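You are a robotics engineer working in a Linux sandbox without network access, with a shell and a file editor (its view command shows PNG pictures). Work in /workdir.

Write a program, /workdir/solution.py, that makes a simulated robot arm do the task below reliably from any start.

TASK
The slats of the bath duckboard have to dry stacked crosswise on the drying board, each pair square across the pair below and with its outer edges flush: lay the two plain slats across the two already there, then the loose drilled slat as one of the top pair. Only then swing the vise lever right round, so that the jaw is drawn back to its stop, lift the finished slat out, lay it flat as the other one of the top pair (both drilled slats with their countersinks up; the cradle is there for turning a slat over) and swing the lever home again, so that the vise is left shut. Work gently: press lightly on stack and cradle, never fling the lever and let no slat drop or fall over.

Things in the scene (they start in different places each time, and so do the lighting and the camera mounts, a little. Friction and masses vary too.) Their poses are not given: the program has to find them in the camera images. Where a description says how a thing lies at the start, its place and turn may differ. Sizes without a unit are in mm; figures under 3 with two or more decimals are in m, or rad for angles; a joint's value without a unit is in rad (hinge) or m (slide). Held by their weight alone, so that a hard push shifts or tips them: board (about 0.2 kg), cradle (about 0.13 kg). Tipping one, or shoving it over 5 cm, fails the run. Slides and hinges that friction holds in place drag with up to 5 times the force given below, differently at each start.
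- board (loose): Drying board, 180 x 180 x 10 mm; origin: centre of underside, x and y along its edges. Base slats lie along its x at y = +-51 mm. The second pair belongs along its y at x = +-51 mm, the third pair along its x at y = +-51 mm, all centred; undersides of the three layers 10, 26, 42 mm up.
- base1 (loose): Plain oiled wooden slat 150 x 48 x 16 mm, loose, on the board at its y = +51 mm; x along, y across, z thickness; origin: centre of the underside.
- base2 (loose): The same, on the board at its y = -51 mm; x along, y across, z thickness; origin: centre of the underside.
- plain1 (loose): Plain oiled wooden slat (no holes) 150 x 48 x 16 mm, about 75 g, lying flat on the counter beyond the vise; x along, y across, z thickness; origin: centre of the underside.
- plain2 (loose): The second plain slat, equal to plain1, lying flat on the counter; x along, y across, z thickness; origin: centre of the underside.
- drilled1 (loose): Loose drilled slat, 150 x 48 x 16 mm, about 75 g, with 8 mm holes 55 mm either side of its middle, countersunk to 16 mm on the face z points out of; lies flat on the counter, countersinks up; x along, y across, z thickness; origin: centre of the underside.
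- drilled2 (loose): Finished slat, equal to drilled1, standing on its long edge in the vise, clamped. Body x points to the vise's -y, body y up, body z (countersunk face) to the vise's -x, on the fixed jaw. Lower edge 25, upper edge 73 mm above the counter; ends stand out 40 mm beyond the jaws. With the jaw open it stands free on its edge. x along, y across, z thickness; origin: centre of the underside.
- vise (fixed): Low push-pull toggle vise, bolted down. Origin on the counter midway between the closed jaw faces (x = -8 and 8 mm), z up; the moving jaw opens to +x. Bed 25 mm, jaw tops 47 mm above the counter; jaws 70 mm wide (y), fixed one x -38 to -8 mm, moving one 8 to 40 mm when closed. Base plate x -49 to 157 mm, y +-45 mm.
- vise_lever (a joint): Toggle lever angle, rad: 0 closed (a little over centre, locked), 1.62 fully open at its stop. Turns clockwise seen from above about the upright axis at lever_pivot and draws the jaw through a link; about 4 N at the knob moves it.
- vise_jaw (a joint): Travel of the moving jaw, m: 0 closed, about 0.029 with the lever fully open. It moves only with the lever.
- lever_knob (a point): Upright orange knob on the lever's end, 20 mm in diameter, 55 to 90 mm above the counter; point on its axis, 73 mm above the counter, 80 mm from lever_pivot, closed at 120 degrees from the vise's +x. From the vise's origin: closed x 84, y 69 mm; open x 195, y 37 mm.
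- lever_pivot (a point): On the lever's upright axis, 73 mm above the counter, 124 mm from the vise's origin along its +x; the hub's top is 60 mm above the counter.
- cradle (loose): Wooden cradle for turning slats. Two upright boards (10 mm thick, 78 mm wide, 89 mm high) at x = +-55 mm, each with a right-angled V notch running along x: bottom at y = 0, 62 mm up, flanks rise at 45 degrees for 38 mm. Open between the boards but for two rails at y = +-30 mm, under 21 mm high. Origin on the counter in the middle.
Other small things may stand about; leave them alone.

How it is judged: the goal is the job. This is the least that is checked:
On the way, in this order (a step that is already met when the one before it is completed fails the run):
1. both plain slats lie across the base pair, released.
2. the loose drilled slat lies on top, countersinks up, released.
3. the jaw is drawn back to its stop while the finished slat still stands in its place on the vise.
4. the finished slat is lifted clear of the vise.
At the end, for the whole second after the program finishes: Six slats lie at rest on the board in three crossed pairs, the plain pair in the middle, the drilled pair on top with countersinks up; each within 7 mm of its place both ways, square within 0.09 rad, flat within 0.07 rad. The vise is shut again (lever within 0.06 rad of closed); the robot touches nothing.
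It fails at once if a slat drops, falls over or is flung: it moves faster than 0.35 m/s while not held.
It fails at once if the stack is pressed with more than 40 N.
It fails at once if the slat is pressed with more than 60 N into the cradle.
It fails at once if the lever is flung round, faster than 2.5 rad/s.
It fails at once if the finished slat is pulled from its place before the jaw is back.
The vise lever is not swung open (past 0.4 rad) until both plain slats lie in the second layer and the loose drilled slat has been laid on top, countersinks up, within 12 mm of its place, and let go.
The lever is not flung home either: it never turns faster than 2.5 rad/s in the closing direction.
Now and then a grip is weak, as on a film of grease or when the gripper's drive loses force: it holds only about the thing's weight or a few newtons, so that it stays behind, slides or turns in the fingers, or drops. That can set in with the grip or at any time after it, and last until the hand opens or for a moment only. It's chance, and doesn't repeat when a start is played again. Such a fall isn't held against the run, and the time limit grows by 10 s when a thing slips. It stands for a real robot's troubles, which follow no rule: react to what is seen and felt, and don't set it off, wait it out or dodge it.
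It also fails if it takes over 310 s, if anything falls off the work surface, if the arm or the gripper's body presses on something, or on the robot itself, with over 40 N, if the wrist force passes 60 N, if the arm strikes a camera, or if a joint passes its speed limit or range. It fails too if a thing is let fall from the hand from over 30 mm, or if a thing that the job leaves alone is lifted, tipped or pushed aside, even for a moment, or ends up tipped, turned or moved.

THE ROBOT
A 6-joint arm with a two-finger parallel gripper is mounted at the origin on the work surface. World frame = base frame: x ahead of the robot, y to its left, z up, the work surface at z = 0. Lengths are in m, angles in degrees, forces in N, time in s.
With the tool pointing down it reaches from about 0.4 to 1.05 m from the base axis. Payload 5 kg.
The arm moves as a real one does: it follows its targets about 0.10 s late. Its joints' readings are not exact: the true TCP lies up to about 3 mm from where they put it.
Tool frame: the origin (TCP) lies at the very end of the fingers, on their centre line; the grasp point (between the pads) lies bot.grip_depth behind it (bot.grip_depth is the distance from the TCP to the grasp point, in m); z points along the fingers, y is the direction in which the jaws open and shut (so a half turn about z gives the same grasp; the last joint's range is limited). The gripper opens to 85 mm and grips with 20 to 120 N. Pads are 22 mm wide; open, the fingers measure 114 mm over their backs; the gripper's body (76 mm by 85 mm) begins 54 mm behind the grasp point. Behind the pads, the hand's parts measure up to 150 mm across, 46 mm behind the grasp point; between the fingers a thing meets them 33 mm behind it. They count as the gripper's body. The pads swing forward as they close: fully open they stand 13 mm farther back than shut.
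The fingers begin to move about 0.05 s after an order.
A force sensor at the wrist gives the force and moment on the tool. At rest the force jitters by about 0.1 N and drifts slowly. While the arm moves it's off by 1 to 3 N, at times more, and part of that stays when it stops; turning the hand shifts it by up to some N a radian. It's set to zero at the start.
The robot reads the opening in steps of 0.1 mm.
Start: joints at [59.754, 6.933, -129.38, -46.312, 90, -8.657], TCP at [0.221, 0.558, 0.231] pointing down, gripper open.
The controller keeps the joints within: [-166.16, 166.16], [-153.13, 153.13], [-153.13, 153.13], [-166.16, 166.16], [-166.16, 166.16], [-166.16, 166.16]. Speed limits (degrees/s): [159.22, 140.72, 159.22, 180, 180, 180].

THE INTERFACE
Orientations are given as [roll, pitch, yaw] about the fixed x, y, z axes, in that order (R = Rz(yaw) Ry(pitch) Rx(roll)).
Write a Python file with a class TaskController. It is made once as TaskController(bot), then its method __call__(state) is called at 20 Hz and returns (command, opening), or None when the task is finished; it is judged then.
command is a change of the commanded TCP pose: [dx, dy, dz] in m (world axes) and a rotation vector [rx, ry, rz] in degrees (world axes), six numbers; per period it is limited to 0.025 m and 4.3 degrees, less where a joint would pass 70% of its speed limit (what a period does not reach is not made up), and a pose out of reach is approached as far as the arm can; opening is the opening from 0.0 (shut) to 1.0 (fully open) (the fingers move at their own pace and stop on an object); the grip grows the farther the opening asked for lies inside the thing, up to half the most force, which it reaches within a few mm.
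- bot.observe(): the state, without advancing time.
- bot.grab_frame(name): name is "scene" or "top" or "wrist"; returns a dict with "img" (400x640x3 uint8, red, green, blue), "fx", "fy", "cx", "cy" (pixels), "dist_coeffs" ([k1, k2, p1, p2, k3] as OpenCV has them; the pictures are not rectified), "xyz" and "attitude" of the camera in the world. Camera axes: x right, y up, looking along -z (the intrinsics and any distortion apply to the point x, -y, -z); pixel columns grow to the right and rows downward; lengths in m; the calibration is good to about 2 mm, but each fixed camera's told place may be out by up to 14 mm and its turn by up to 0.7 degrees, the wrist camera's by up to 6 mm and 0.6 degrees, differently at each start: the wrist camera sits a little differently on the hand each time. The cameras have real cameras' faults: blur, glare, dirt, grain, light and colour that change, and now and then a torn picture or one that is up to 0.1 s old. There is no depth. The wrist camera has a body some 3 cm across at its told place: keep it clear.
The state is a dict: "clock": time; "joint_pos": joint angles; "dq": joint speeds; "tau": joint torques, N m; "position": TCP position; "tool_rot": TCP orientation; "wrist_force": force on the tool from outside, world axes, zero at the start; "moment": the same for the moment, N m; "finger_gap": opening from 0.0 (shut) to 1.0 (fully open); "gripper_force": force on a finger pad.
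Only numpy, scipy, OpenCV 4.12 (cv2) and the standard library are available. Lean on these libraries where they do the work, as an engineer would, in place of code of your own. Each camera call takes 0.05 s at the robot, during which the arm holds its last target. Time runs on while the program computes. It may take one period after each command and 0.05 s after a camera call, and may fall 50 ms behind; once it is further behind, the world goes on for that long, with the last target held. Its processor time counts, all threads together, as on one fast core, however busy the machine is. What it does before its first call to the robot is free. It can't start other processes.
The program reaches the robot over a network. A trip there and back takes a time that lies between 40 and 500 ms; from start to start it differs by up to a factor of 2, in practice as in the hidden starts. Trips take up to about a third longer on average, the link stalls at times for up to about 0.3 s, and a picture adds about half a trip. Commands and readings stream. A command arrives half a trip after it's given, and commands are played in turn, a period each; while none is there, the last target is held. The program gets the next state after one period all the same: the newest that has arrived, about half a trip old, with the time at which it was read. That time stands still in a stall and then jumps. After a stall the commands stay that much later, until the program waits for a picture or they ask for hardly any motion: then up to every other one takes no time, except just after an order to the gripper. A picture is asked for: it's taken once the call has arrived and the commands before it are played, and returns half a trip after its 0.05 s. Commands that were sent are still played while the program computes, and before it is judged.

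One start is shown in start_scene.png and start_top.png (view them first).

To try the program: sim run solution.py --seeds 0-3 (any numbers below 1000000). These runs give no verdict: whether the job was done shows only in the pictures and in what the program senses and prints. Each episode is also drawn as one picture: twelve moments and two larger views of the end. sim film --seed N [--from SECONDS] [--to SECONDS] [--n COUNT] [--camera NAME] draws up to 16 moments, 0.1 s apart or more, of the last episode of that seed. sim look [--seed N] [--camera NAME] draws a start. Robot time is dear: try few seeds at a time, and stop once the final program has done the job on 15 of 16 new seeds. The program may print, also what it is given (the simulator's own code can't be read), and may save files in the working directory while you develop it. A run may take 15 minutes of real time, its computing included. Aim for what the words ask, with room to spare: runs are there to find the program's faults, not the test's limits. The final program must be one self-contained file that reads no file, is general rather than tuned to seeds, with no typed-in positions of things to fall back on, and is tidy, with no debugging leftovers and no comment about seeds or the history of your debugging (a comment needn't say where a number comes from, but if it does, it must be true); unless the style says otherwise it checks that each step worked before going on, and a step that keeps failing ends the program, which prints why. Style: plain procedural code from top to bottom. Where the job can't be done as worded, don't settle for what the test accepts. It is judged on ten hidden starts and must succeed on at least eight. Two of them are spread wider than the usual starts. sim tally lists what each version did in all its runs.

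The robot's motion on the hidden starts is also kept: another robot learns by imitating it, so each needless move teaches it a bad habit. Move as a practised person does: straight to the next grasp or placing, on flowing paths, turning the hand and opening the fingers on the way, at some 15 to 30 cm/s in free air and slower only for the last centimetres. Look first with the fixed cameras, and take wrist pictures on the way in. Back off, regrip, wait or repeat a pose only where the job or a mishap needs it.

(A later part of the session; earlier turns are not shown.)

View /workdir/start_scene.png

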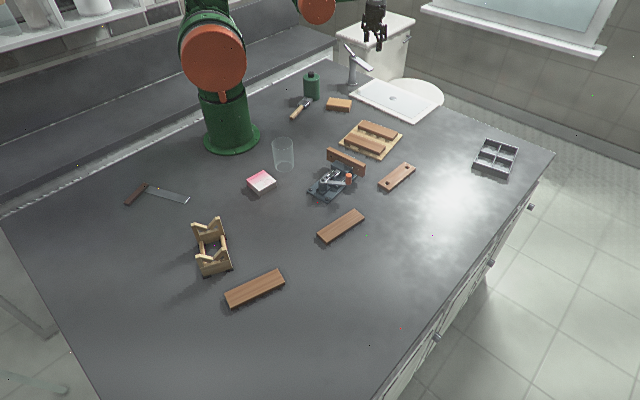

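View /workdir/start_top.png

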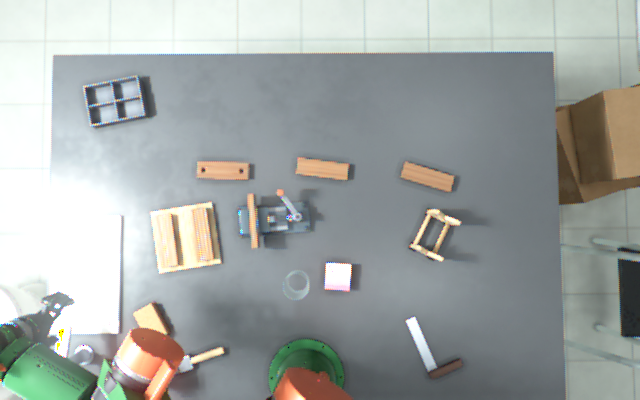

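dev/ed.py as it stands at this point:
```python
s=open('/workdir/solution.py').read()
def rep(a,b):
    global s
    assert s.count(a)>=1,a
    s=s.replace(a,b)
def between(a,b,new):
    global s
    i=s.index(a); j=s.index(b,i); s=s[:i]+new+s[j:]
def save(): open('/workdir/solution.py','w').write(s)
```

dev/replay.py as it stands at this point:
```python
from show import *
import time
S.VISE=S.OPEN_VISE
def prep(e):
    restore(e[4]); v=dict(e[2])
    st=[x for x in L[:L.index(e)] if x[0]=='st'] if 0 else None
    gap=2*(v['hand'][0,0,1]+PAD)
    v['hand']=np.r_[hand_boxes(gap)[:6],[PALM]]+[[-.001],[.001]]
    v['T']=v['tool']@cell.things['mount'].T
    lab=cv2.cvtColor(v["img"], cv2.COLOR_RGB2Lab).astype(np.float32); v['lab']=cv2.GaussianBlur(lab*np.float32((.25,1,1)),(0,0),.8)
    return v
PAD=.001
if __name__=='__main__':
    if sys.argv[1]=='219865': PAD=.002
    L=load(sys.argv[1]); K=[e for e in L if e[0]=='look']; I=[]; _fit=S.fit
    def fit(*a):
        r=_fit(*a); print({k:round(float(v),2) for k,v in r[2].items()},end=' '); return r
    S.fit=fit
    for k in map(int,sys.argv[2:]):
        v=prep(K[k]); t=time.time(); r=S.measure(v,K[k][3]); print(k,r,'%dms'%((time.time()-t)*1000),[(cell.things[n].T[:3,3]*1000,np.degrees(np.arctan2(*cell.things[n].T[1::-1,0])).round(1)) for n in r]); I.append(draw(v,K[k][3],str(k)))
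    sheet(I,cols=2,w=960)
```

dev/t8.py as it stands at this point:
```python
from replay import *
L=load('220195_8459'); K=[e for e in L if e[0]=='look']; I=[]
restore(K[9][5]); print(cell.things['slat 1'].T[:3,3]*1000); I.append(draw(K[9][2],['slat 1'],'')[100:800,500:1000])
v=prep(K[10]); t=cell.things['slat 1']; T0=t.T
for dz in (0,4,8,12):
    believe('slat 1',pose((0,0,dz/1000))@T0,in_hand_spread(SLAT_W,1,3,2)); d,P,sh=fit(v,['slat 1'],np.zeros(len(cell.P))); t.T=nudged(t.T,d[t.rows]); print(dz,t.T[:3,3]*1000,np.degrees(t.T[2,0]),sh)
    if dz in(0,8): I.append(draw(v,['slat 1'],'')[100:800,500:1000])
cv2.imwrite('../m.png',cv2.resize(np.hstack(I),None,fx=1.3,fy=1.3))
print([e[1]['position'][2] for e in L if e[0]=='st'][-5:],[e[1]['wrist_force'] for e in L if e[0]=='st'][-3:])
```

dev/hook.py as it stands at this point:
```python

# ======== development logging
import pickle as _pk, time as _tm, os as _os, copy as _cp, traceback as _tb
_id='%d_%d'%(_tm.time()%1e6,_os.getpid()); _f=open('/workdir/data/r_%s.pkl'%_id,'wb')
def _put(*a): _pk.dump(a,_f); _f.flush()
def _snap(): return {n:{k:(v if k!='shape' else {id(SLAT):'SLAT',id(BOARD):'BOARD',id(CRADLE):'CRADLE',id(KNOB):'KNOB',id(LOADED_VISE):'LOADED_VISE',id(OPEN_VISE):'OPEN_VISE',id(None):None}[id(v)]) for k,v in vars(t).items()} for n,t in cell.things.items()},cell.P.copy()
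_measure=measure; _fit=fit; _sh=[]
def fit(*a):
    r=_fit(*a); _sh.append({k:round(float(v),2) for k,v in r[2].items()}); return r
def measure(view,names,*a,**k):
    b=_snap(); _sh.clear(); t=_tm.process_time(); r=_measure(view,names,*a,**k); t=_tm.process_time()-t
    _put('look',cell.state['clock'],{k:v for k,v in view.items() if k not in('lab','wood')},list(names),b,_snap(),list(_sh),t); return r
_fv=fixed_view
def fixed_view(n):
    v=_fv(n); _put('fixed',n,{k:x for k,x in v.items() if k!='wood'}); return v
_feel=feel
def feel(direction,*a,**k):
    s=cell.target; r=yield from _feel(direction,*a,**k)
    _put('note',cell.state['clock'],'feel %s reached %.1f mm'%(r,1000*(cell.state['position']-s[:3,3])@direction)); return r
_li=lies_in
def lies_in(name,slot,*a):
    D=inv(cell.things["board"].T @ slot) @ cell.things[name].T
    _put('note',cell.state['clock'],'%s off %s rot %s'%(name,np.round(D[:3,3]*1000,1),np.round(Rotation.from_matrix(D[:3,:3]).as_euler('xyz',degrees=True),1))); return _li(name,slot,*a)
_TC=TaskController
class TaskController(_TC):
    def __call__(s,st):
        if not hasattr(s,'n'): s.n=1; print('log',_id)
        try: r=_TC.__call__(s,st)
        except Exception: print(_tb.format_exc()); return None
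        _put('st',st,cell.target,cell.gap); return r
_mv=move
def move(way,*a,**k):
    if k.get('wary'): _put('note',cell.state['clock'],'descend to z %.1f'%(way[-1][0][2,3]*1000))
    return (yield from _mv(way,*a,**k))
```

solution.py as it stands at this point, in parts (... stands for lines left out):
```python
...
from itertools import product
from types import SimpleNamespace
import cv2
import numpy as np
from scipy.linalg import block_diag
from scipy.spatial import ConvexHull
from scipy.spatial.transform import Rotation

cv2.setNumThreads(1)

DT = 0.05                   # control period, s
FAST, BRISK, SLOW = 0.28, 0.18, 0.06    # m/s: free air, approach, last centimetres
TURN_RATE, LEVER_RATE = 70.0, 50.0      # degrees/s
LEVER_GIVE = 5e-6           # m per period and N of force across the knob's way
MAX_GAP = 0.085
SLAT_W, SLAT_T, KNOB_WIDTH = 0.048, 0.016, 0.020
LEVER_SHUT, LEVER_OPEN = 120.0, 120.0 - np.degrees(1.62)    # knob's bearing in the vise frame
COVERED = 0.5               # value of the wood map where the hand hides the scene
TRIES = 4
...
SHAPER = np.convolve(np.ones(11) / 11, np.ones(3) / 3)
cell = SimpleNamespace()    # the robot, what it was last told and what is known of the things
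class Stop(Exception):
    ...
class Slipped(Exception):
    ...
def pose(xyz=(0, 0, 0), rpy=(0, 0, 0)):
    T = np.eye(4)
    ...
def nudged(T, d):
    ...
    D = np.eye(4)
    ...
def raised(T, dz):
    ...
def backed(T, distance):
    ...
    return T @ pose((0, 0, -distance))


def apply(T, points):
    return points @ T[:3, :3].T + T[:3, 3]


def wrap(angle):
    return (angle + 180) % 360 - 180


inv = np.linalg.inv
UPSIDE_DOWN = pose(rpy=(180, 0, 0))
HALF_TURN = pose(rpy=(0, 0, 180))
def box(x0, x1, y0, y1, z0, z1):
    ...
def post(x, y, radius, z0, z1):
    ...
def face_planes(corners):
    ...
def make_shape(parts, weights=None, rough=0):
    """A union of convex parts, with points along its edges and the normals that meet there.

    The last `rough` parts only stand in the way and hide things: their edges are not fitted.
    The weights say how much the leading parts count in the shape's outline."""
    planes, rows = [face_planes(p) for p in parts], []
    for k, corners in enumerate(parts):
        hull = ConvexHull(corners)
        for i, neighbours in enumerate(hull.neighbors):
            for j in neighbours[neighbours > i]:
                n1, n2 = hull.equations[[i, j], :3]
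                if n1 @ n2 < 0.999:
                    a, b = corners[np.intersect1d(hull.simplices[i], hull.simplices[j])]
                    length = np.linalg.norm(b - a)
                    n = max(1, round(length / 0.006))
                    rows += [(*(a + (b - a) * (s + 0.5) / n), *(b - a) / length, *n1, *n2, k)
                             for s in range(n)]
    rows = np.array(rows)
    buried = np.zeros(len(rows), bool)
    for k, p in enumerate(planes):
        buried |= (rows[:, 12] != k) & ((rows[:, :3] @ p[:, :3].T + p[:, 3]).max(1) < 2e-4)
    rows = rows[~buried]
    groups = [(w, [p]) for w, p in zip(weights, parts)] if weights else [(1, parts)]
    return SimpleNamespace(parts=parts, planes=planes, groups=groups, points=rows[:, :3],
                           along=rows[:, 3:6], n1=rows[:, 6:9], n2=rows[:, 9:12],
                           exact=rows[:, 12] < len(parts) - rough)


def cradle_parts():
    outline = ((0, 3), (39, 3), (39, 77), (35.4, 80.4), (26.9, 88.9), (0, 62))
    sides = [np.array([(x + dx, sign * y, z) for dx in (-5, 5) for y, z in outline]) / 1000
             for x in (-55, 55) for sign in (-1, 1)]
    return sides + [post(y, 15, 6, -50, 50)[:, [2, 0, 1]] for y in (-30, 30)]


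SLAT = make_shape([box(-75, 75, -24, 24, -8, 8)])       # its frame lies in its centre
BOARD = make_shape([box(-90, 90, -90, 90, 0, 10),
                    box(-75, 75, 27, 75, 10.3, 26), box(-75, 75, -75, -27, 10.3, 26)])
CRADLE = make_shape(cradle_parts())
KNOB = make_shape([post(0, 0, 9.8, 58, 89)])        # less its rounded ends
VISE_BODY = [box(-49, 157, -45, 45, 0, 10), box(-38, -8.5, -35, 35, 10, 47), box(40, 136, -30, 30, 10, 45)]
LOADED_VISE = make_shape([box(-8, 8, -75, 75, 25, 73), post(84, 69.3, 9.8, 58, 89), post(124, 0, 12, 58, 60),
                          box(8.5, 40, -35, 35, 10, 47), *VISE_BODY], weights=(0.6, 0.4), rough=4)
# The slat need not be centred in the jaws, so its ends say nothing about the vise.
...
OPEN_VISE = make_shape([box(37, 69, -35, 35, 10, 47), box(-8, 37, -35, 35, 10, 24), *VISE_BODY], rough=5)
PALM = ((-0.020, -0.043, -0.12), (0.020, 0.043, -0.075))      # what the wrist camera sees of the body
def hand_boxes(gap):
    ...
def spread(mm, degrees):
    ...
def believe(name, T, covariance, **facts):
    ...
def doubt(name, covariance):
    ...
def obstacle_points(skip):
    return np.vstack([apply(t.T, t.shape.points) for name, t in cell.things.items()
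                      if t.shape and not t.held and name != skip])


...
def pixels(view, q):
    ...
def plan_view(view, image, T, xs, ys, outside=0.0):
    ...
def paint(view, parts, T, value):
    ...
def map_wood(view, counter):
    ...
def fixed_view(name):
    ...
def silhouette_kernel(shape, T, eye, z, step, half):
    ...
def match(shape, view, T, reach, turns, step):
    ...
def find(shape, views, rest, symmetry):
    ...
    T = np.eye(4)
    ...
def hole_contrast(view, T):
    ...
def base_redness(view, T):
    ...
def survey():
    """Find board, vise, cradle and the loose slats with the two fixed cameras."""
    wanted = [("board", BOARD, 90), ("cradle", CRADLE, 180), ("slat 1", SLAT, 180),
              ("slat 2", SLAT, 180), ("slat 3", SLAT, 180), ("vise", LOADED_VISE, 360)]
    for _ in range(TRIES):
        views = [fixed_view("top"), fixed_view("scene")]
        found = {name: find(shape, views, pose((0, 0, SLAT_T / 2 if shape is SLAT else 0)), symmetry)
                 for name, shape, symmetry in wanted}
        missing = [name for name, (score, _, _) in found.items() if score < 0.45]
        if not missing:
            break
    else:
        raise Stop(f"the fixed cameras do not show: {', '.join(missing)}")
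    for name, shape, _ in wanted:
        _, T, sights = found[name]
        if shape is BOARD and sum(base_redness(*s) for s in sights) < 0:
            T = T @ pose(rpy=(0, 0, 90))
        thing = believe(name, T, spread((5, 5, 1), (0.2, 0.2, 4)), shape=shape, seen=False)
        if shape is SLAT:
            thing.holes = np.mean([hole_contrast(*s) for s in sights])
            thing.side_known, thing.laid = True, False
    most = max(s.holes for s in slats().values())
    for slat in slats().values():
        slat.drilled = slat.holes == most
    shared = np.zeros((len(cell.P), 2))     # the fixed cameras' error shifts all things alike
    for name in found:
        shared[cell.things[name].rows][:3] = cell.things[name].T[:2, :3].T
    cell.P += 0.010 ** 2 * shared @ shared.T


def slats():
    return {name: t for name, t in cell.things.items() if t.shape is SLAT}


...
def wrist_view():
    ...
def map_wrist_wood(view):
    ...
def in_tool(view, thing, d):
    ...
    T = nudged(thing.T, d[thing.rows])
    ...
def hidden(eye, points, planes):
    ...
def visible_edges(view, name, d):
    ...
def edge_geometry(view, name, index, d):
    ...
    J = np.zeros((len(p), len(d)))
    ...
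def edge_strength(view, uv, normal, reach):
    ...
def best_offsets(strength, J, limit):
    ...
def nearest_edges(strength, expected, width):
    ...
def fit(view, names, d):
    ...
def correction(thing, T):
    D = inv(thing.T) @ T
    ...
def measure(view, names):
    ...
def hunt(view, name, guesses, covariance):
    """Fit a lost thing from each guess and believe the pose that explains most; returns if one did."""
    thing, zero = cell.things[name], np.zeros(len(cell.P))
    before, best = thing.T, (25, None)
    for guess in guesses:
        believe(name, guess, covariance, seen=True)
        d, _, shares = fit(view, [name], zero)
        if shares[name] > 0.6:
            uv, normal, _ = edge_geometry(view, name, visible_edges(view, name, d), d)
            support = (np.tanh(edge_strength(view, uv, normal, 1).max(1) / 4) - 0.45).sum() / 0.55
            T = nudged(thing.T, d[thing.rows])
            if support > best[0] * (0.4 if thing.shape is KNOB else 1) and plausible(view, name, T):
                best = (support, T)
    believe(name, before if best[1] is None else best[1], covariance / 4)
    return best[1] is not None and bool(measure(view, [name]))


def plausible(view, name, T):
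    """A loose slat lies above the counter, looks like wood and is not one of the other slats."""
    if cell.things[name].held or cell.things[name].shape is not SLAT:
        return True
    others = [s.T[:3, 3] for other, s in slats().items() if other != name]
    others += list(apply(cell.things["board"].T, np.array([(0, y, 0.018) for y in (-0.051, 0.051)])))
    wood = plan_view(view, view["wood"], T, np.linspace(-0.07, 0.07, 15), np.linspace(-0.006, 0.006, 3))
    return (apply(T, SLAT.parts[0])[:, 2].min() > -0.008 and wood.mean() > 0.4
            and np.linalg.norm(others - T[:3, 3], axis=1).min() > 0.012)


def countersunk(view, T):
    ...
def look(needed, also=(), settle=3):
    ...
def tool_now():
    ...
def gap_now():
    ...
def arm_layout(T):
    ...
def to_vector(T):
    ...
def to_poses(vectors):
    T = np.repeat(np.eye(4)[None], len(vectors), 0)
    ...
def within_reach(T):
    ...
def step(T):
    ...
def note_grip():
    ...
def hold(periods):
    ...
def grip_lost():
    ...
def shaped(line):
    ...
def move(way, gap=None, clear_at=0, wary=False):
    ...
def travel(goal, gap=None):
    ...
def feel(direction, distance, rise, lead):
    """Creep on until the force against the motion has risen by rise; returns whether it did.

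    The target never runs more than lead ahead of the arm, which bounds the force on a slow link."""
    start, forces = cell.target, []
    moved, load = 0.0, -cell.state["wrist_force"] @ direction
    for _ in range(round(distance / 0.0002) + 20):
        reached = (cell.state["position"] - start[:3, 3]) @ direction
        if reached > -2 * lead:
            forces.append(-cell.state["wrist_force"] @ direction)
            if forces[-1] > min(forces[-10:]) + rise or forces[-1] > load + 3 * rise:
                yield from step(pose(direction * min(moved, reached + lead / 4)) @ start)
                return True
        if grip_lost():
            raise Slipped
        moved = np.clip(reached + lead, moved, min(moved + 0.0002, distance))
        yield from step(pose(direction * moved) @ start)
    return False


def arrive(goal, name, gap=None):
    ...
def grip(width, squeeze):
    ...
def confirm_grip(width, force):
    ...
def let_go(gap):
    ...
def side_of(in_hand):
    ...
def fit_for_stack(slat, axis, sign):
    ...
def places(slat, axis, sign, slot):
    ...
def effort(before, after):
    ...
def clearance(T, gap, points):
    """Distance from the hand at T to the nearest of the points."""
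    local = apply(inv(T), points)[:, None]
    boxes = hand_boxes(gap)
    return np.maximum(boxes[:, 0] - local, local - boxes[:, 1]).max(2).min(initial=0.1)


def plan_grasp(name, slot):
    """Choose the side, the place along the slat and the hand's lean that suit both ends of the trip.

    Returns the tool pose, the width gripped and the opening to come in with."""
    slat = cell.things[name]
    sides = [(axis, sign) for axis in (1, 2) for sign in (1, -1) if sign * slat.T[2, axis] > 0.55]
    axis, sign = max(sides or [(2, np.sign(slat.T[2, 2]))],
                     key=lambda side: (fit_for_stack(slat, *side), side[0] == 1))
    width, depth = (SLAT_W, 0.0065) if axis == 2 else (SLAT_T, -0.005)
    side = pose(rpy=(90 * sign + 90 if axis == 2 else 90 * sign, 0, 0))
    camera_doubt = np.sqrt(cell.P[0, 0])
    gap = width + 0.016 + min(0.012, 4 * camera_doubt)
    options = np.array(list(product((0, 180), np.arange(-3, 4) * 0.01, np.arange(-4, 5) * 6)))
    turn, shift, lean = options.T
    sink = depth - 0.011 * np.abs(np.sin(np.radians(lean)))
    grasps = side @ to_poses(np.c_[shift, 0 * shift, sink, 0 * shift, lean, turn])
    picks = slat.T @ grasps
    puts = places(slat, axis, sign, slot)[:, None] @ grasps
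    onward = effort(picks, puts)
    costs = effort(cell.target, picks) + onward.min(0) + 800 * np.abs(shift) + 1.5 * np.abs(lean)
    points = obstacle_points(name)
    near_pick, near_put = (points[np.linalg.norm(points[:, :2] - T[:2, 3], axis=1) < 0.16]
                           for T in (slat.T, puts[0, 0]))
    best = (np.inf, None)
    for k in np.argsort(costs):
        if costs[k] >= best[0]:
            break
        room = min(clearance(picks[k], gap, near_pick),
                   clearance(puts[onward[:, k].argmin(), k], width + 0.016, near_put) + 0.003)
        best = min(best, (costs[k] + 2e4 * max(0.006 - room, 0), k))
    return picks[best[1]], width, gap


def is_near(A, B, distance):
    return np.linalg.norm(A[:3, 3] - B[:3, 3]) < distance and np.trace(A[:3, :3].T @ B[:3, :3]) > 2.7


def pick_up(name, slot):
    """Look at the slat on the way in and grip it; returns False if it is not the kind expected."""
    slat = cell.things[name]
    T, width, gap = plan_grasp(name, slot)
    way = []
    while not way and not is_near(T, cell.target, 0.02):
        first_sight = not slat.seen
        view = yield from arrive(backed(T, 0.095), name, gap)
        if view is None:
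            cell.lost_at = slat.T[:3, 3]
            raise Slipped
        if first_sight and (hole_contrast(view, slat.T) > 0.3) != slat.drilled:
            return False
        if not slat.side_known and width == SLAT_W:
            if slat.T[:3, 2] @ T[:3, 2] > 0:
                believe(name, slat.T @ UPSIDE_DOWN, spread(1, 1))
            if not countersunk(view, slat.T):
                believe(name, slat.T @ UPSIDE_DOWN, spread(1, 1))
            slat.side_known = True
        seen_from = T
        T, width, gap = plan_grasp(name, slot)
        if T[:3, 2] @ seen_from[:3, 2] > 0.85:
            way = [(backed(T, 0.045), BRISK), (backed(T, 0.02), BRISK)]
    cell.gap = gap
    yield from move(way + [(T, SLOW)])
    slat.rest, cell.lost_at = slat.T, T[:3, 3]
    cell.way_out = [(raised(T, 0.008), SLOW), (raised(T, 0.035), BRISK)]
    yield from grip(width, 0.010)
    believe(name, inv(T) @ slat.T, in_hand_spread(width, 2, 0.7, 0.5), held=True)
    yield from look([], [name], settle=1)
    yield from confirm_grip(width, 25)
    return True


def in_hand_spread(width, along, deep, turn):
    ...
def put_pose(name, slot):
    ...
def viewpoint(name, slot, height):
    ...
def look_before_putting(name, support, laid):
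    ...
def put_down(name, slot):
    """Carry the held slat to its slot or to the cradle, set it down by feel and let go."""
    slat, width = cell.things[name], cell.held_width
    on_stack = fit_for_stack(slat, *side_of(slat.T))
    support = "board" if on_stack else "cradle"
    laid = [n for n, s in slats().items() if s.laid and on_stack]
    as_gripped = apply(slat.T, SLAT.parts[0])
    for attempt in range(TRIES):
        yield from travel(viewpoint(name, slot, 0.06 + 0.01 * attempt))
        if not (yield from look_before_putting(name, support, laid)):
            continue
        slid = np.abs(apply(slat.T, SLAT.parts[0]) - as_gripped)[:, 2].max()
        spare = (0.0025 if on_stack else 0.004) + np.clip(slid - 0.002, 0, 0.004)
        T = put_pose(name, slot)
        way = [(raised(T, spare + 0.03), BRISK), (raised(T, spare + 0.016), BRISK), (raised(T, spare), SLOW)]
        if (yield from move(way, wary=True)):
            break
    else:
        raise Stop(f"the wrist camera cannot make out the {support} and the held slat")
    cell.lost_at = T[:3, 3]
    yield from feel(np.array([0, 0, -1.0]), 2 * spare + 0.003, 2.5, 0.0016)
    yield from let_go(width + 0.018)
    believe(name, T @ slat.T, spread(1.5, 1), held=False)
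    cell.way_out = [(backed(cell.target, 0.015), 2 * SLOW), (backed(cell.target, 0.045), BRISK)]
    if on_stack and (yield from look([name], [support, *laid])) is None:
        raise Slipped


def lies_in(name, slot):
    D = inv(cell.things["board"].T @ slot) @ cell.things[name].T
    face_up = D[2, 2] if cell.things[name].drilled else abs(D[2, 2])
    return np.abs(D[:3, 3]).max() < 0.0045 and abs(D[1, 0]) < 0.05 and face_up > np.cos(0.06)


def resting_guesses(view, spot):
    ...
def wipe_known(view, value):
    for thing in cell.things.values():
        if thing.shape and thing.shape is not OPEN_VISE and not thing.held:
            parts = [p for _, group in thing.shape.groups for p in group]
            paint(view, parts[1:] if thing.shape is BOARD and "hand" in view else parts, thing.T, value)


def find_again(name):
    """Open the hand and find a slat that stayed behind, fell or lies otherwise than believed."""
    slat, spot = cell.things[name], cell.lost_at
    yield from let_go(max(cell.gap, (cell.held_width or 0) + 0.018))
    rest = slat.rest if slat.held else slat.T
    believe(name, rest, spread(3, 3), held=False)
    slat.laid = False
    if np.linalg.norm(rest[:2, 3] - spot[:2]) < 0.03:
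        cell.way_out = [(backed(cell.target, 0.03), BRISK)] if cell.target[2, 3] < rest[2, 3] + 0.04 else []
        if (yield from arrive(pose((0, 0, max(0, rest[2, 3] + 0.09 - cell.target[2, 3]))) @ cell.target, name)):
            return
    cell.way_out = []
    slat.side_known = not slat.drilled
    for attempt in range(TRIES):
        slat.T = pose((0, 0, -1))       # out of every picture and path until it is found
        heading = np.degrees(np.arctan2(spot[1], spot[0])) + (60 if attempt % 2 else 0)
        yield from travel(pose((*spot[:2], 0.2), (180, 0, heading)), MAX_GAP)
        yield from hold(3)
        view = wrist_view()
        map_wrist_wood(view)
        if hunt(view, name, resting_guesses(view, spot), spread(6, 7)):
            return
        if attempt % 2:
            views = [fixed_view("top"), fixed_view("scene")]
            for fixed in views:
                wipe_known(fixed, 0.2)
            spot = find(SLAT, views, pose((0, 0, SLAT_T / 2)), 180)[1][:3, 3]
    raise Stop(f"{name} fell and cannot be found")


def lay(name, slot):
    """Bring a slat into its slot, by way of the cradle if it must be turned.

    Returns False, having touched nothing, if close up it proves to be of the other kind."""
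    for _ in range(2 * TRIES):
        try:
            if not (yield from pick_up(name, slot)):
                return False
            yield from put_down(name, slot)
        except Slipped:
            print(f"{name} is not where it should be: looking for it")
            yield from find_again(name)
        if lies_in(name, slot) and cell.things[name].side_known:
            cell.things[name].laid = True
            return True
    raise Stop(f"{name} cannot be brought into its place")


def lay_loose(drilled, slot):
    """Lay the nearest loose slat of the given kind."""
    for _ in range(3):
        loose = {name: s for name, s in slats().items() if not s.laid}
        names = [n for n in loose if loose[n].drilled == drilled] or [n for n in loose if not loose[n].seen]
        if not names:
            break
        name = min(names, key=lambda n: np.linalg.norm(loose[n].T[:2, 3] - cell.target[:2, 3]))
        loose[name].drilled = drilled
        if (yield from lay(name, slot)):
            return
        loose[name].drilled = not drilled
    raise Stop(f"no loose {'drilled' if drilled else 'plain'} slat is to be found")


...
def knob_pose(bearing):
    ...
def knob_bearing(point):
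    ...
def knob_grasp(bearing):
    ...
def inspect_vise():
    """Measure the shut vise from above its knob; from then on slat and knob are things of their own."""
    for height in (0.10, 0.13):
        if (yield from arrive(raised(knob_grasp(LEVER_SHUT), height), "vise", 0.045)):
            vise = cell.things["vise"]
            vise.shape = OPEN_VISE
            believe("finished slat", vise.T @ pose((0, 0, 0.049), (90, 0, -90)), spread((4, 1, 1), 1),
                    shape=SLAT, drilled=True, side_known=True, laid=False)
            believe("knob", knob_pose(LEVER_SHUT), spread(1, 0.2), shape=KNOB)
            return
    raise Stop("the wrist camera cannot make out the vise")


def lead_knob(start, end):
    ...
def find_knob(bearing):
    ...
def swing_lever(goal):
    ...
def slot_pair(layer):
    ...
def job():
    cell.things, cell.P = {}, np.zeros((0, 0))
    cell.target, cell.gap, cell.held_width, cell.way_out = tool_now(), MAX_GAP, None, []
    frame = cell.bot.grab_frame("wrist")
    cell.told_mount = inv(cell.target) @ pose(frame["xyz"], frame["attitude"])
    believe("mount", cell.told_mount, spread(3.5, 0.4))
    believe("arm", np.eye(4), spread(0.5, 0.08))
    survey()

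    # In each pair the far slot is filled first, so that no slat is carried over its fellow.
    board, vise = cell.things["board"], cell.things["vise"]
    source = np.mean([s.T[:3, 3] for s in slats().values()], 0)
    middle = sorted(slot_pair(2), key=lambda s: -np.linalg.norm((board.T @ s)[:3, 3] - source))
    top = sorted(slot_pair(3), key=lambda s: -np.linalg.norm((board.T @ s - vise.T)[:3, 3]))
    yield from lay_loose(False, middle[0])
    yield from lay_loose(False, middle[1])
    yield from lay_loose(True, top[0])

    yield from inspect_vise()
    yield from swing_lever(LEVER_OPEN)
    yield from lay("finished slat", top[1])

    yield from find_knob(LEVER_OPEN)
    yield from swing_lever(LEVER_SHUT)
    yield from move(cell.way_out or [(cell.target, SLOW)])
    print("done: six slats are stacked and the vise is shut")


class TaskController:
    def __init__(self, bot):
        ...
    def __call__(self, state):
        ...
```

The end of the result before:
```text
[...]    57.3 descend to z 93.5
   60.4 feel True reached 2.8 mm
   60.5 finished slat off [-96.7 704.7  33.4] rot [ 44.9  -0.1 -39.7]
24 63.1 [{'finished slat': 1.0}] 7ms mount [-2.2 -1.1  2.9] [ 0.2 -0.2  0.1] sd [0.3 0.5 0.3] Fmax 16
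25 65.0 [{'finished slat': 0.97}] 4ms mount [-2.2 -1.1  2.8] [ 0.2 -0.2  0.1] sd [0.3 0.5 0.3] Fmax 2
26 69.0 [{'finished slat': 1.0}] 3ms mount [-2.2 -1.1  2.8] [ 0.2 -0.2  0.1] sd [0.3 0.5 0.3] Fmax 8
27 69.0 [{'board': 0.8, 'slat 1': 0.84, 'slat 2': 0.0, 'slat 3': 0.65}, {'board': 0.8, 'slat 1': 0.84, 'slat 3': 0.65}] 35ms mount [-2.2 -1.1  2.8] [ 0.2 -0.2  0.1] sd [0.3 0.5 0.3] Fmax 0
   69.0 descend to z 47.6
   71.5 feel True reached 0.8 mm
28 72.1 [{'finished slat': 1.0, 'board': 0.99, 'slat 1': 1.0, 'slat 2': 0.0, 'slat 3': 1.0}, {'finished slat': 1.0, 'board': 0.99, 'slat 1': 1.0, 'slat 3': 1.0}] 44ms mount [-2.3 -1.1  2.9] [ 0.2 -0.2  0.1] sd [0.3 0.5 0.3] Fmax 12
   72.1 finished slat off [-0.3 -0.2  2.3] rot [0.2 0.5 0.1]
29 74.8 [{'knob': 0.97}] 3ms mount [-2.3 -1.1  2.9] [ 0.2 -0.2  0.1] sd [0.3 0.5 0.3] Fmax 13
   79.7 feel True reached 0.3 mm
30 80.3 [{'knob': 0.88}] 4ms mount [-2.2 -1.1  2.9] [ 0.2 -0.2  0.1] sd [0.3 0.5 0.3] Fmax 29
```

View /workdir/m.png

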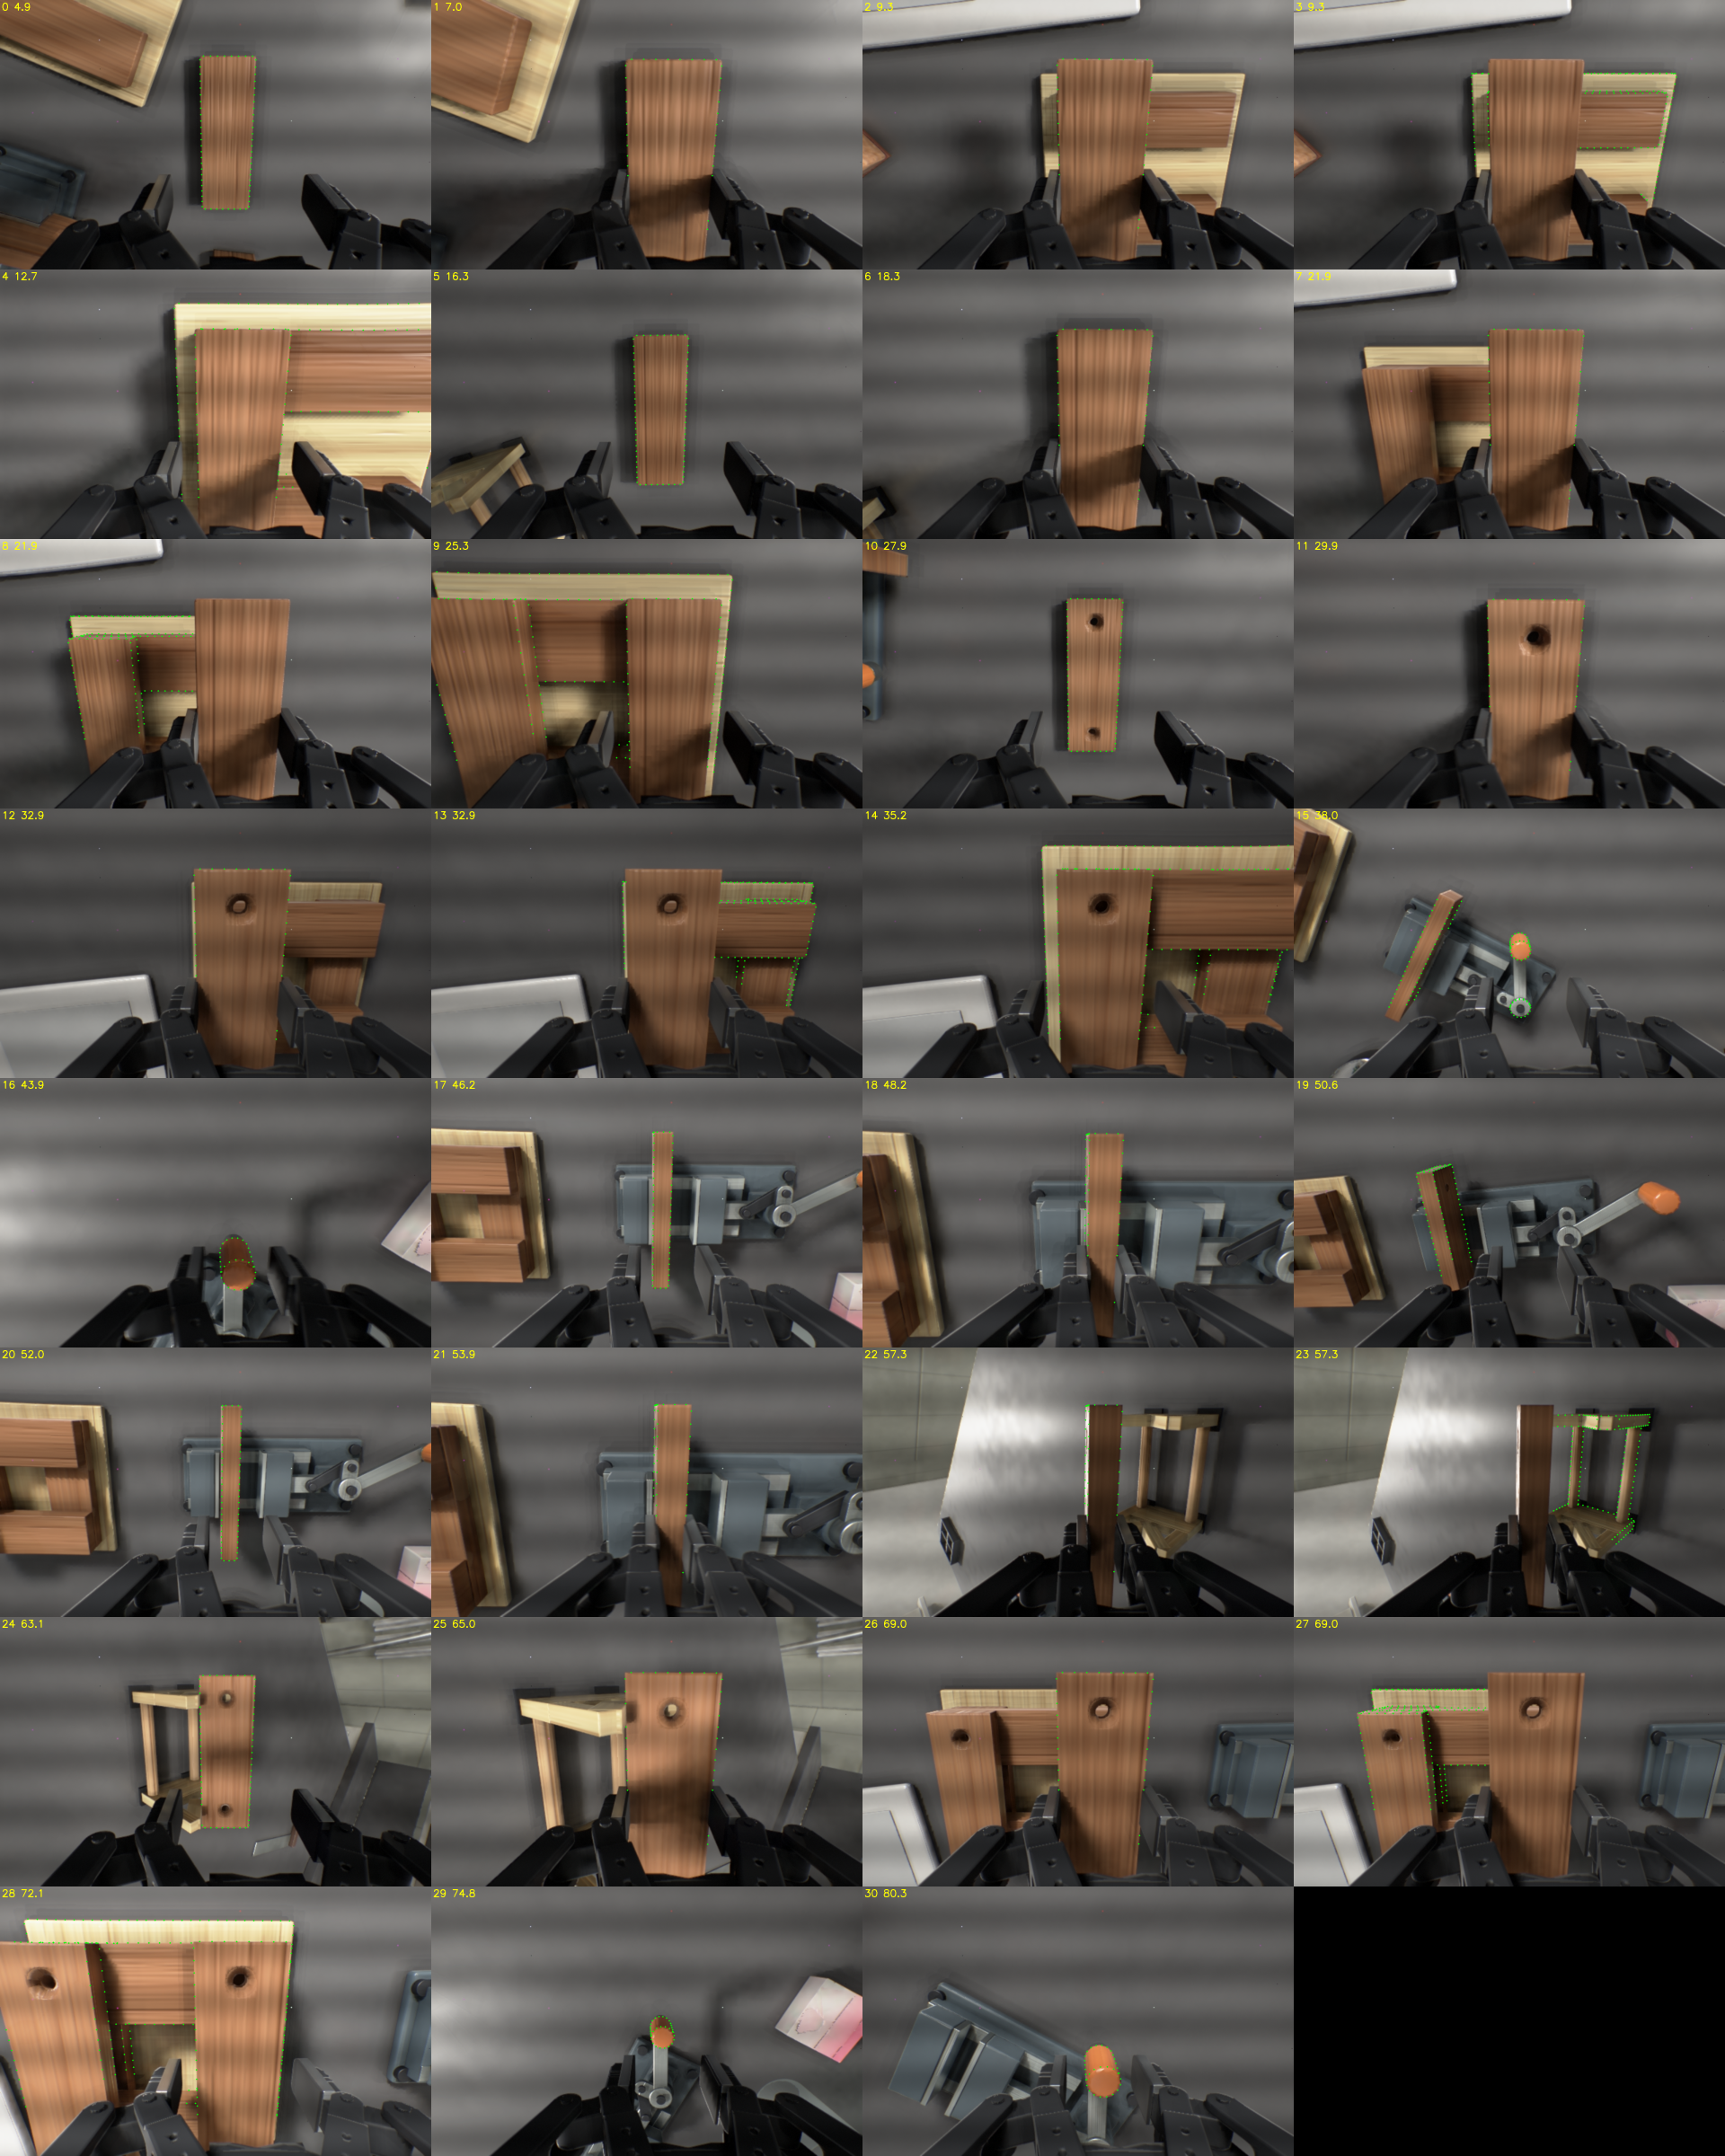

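```bash
cd /workdir/dev; python3 - <<'E'
from ed import *
rep('''BOARD = make_shape([box(-90, 90, -90, 90, 0, 10),
                    box(-75, 75, 27, 75, 10.3, 26), box(-75, 75, -75, -27, 10.3, 26)])''',
'''PLAIN_SLAT = make_shape([box(-74.7, 74.7, -23.8, 23.8, -7.8, 7.8)])     # rounded edges look smaller
BOARD = make_shape([box(-89.7, 89.7, -89.7, 89.7, 0, 9.8), box(-74.7, 74.7, 27.2, 74.8, 10.3, 25.8),
                    box(-74.7, 74.7, -74.8, -27.2, 10.3, 25.8)])''')
rep('''    groups = [(w''','''    cloud = [rows[:, :3]]
    for corners, p in zip(parts, planes):
        axes = [np.linspace(a, b, int((b - a) / 0.012) + 2) for a, b in zip(corners.min(0), corners.max(0))]
        grid = np.array(list(product(*axes)))
        cloud.append(grid[np.abs((grid @ p[:, :3].T + p[:, 3]).max(1)) < 1e-4])
    groups = [(w''')
rep("groups=groups, points=rows[:, :3],\n                           along","groups=groups, cloud=np.vstack(cloud),\n                           points=rows[:, :3], along")
rep("apply(t.T, t.shape.points) for","apply(t.T, t.shape.cloud) for")
rep("if t.shape is SLAT}","if t.shape is SLAT or t.shape is PLAIN_SLAT}\n\n\ndef set_kind(slat, drilled):\n    slat.drilled, slat.shape = drilled, SLAT if drilled else PLAIN_SLAT")
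rep("        slat.drilled = slat.holes == most","        set_kind(slat, slat.holes == most)")
rep("        loose[name].drilled = drilled\n","        set_kind(loose[name], drilled)\n")
rep("        loose[name].drilled = not drilled\n","        set_kind(loose[name], not drilled)\n")
rep("cell.things[name].shape is not SLAT:","name not in slats():")
rep("before, best = thing.T, (25, None)","before, best = thing.T, (8 if thing.held or thing.shape is KNOB else 25, None)")
rep("support > best[0] * (0.4 if thing.shape is KNOB else 1) and","support > best[0] and")
rep('''    """Distance from the hand at T to the nearest of the points."""
    local = apply(inv(T), points)[:, None]
    boxes = hand_boxes(gap)
    return np.maximum(boxes[:, 0] - local, local - boxes[:, 1]).max(2).min(initial=0.1)
''','''    """Distance from the hand at T to the nearest of the points, or to the counter."""
    local, boxes = apply(inv(T), points), hand_boxes(gap)
    local = local[(np.abs(local[:, :2]) < (0.11, 0.09)).all(1) & (local[:, 2] < 0.008), None]
    lowest = T[2, 3] + (boxes * T[2, :3]).min(1).sum(1).min()
    return min(lowest + 0.002, np.maximum(boxes[:, 0] - local, local - boxes[:, 1]).max(2).min(initial=0.1))
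''')
rep("(SLAT_W, 0.0065) if","(SLAT_W, 0.009) if")
rep('''product((0, 180), np.arange(-3, 4) * 0.01, np.arange(-4, 5) * 6)))
    turn, shift, lean = options.T
    sink = depth - 0.011''','''product((0, 180), np.arange(-4, 5) * 0.01, np.arange(-4, 5) * 6, (0, 0.004))))
    turn, shift, lean, shallow = options.T
    sink = depth - shallow - 0.011''')
rep("    costs = effort(cell.target, picks) + onward.min(0) + 800 * np.abs(shift) + 1.5 * np.abs(lean)\n",
    "    costs = effort(cell.target, picks) + onward.min(0)\n    costs += 800 * np.abs(shift) + 1.5 * np.abs(lean) + 8000 * shallow\n")
rep("confirm_grip(width, 25)","confirm_grip(width, 45)")
rep("(0.0025 if on_stack else 0.004)","(0.003 if on_stack else 0.004)")
rep("2.5, 0.0016)","2.5, 0.0014)")
rep("moved + 0.0002, distance","moved + CREEP * DT, distance"); rep("round(distance / 0.0002) + 20","round(distance / (CREEP * DT)) + 30")
rep("FAST, BRISK, SLOW = 0.28, 0.18, 0.06    # m/s: free air, approach, last centimetres","FAST, BRISK, SLOW, CREEP = 0.28, 0.18, 0.06, 0.0035     # m/s: free air, approach, last cm, last mm")
between("def find_again","def lay(name",'''def find_again(name):
    """Open the hand and find a slat that stayed behind, fell or lies otherwise than believed."""
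    slat, spot = cell.things[name], cell.lost_at
    yield from let_go(max(cell.gap, (cell.held_width or 0) + 0.018))
    rest = slat.rest if slat.held else slat.T
    believe(name, rest, spread(3, 3), held=False, slot=None)
    low = cell.target[2, 3] < rest[2, 3] + 0.04
    cell.way_out = [(backed(cell.target, 0.03), BRISK)] if low else []
    if np.linalg.norm(rest[:2, 3] - spot[:2]) < 0.04:
        if (yield from arrive(raised(cell.target, max(0, rest[2, 3] + 0.09 - cell.target[2, 3])), name)):
            if slat.share > 0.8:
                return
    for attempt in range(TRIES):
        slat.T = pose((0, 0, -1))       # out of every picture and path until it is found
        heading = np.degrees(np.arctan2(spot[1], spot[0])) + (70 if attempt % 2 else 0)
        yield from travel(pose((*spot[:2], 0.19), (180, 0, heading)), MAX_GAP)
        yield from hold(3)
        view = wrist_view()
        map_wrist_wood(view)
        if hunt(view, name, [rest] + resting_guesses(view, spot), spread(6, 7)):
            slat.side_known = not slat.drilled or (slat.side_known and is_near(slat.T, rest, 0.02))
            for other, thing in cell.things.items():        # the fall may have knocked them
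                if other not in ("vise", "knob") and thing.shape and is_near(thing.T, slat.T, 0.2, 180):
                    doubt(other, spread((2, 2, 0), (0, 0, 1.5)))
                    measure(view, [other])
            return
        if attempt % 2:
            views = [fixed_view("top"), fixed_view("scene")]
            for fixed in views:
                wipe_known(fixed, 0.2)
            score, T, _ = find(SLAT, views, pose((0, 0, SLAT_T / 2)), 180)
            spot = T[:3, 3] if score > 0.45 else spot
    raise Stop(f"{name} fell and cannot be found")


''')
rep('''def is_near(A, B, distance):
    return np.linalg.norm(A[:3, 3] - B[:3, 3]) < distance and np.trace(A[:3, :3].T @ B[:3, :3]) > 2.7


''','')
rep('''def wrap(angle)''','''def is_near(A, B, distance, degrees=30):
    turn = Rotation.from_matrix(A[:3, :3].T @ B[:3, :3]).magnitude()
    return np.linalg.norm(A[:3, 3] - B[:3, 3]) < distance and np.degrees(turn) <= degrees


def wrap(angle)''')
rep("thing.side_known, thing.laid = True, False","thing.side_known, thing.slot = True, None")
rep("if s.laid and on_stack]","if on_stack and s.slot is not None and n != name]")
rep("cell.things[name].laid = True","cell.things[name].slot = slot")
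rep("if not s.laid}","if s.slot is None}")
rep("laid=False)","slot=None)")
rep("def lies_in(name, slot):","def lies_in(name, slot, tolerance=0.0045):")
rep("np.abs(D[:3, 3]).max() < 0.0045 and abs(D[1, 0]) < 0.05 and face_up > np.cos(0.06)","np.abs(D[:3, 3]).max() < tolerance and abs(D[1, 0]) < 12 * tolerance and face_up > np.cos(0.065)")
rep('''def lay_loose''','''def check_layer(slots):
    """Lay again any slat of this pair that a mishap has knocked out of its place."""
    for name, slat in slats().items():
        if any(slat.slot is slot for slot in slots) and not lies_in(name, slat.slot, 0.0055):
            print(f"{name} was knocked: laying it again")
            yield from lay(name, slat.slot)


def lay_loose''')
rep("    yield from lay_loose(True, top[0])\n","    yield from check_layer(middle)\n    yield from lay_loose(True, top[0])\n")
rep('''top[1])

''','''top[1])
    yield from check_layer(top)

''')
save()
E
sed -i "s/id(SLAT):'SLAT',/id(SLAT):'SLAT',id(PLAIN_SLAT):'PLAIN_SLAT',/" hook.py
sed -i "s/^def lies_in(name,slot,\*a):/def lies_in(name,slot,*a):\n    if a: return _li(name,slot,*a)/" hook.py
cat > t12.py <<'E'
from replay import *
import time
rng=np.random.default_rng(0)
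for id,k in (('220195_8459',10),('220882_19827',2),('220882_19827',12),('220882_19827',22),('220882_19827',26),('220882_19824',7)):
    L=load(id); K=[e for e in L if e[0]=='look']; n=[n for n in K[k][3] if K[k][4][0][n]['held']][0]
    for dx,dz,a in ((0,0,0),(0,-8,0),(12,-3,10),(-20,0,-25),(3,-4,4)):
        v=prep(K[k]); t=cell.things[n]; T0=t.T; w=SLAT_W if abs(T0[2,2])>.7 else SLAT_T
        before=pose((dx/1e3,0,dz/1e3),(0,a,0))@T0; t.T=before
        doubt(n,in_hand_spread(w,2.5,2.5,2)); h=measure(v,[n]); r1='%s %.1f sh %.2f'%((t.T-T0)[:3,3]*1e3,np.degrees(t.T[2,0]-T0[2,0]),t.share) if h else 'fail'
        g=[pose((x,0,-.004),(0,u,0))@pose((0,0,.008))@before for x in np.arange(-.045,.046,.015) for u in range(-40,41,10)]
        t0=time.time(); h=hunt(v,n,g,in_hand_spread(w,7,6,5))
        print(id,k,(dx,dz,a),r1,'| hunt',h,(t.T-T0)[:3,3]*1e3,'%.1f'%np.degrees(t.T[2,0]-T0[2,0]),'%.2fs'%(time.time()-t0))
E
python3 t12.py
```

```text
220195_8459 10 (0, 0, 0) [ 2.4 -0.1  3. ] 0.5 sh 0.77 | hunt True [3.  0.  5.8] -2.9 0.45s
220195_8459 10 (0, -8, 0) [ 2.   0.1 -4.4] 2.6 sh 0.63 | hunt True [10.7 -0.   5.4] -2.6 0.41s
220195_8459 10 (12, -3, 10) [11.1  0.3 -1.2] -8.6 sh 0.61 | hunt True [ 0.1 -0.   6.1] -3.1 0.43s
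220195_8459 10 (-20, 0, -25) fail | hunt True [0.2 0.  6.1] -3.0 0.37s
220195_8459 10 (3, -4, 4) [-0.1 -0.1  4. ] -1.5 sh 0.87 | hunt True [10.6 -0.   5.1] -1.9 0.42s
220882_19827 2 (0, 0, 0) [0.2 0.  1.2] -0.4 sh 0.88 | hunt True [0.2 0.  1.5] -0.8 0.35s
220882_19827 2 (0, -8, 0) [ 0.  -0.  -0.7] 1.0 sh 0.84 | hunt True [0.2 0.  1.2] -0.6 0.36s
220882_19827 2 (12, -3, 10) fail | hunt True [0.2 0.  1.5] -0.8 0.41s
220882_19827 2 (-20, 0, -25) fail | hunt True [0.2 0.  1.6] -0.8 0.33s
220882_19827 2 (3, -4, 4) [ 0.3 -0.   1.4] -1.2 sh 0.91 | hunt True [0.4 0.  2.1] -1.7 0.37s
220882_19827 12 (0, 0, 0) [-0.   0.1  0.3] 0.2 sh 1.00 | hunt True [-0.   0.1  0.4] 0.2 0.39s
220882_19827 12 (0, -8, 0) [-0.1  0.  -0.4] 0.9 sh 1.00 | hunt True [-0.   0.1  0.2] 0.3 0.37s
220882_19827 12 (12, -3, 10) fail | hunt True [-0.   0.1  0.3] 0.2 0.40s
220882_19827 12 (-20, 0, -25) fail | hunt True [-0.   0.1  0.3] 0.3 0.35s
220882_19827 12 (3, -4, 4) [0.1 0.1 0.5] -0.3 sh 1.00 | hunt True [0.  0.1 0.4] 0.1 0.41s
220882_19827 22 (0, 0, 0) [-0.3  0.   1.5] -0.3 sh 1.00 | hunt True [-0.3  0.   1.8] -0.2 0.41s
220882_19827 22 (0, -8, 0) [-0.4 -0.1 -0.2] -0.5 sh 1.00 | hunt True [-0.3  0.   1.5] -0.3 0.39s
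220882_19827 22 (12, -3, 10) fail | hunt True [-0.3  0.   1.8] -0.2 0.45s
220882_19827 22 (-20, 0, -25) [-18.    0.3  -3.3] -22.2 sh 0.57 | hunt True [-0.3  0.1  2.1] -0.2 0.33s
220882_19827 22 (3, -4, 4) [-0.3  0.   1.2] 0.3 sh 1.00 | hunt True [-0.3  0.   1.7] -0.2 0.38s
220882_19827 26 (0, 0, 0) [ 0.  -0.   0.3] -0.1 sh 1.00 | hunt True [0.  0.  0.4] 0.0 0.46s
220882_19827 26 (0, -8, 0) [-0.1 -0.1 -0.5] -0.7 sh 0.94 | hunt True [ 0.  -0.   0.2] -0.1 0.46s
220882_19827 26 (12, -3, 10) fail | hunt True [0.  0.  0.3] -0.0 0.50s
220882_19827 26 (-20, 0, -25) fail | hunt True [0.1 0.  0.6] 0.2 0.41s
220882_19827 26 (3, -4, 4) [ 0.1 -0.   0.4] 0.4 sh 0.97 | hunt True [0.  0.  0.4] 0.1 0.45s
220882_19824 7 (0, 0, 0) [-0.1  0.   0.8] 0.0 sh 0.81 | hunt True [-0.1  0.   0.9] -0.1 0.36s
220882_19824 7 (0, -8, 0) [-0.2 -0.1 -0.3] 0.8 sh 0.83 | hunt True [-0.1 -0.   0.7] 0.0 0.32s
220882_19824 7 (12, -3, 10) fail | hunt True [-0.1  0.   0.8] 0.0 0.39s
220882_19824 7 (-20, 0, -25) fail | hunt True [-0.   0.   1.3] -0.5 0.32s
220882_19824 7 (3, -4, 4) [-0.   0.   0.9] -0.6 sh 0.84 | hunt True [-0.  0.  1.] -0.3 0.36s
```

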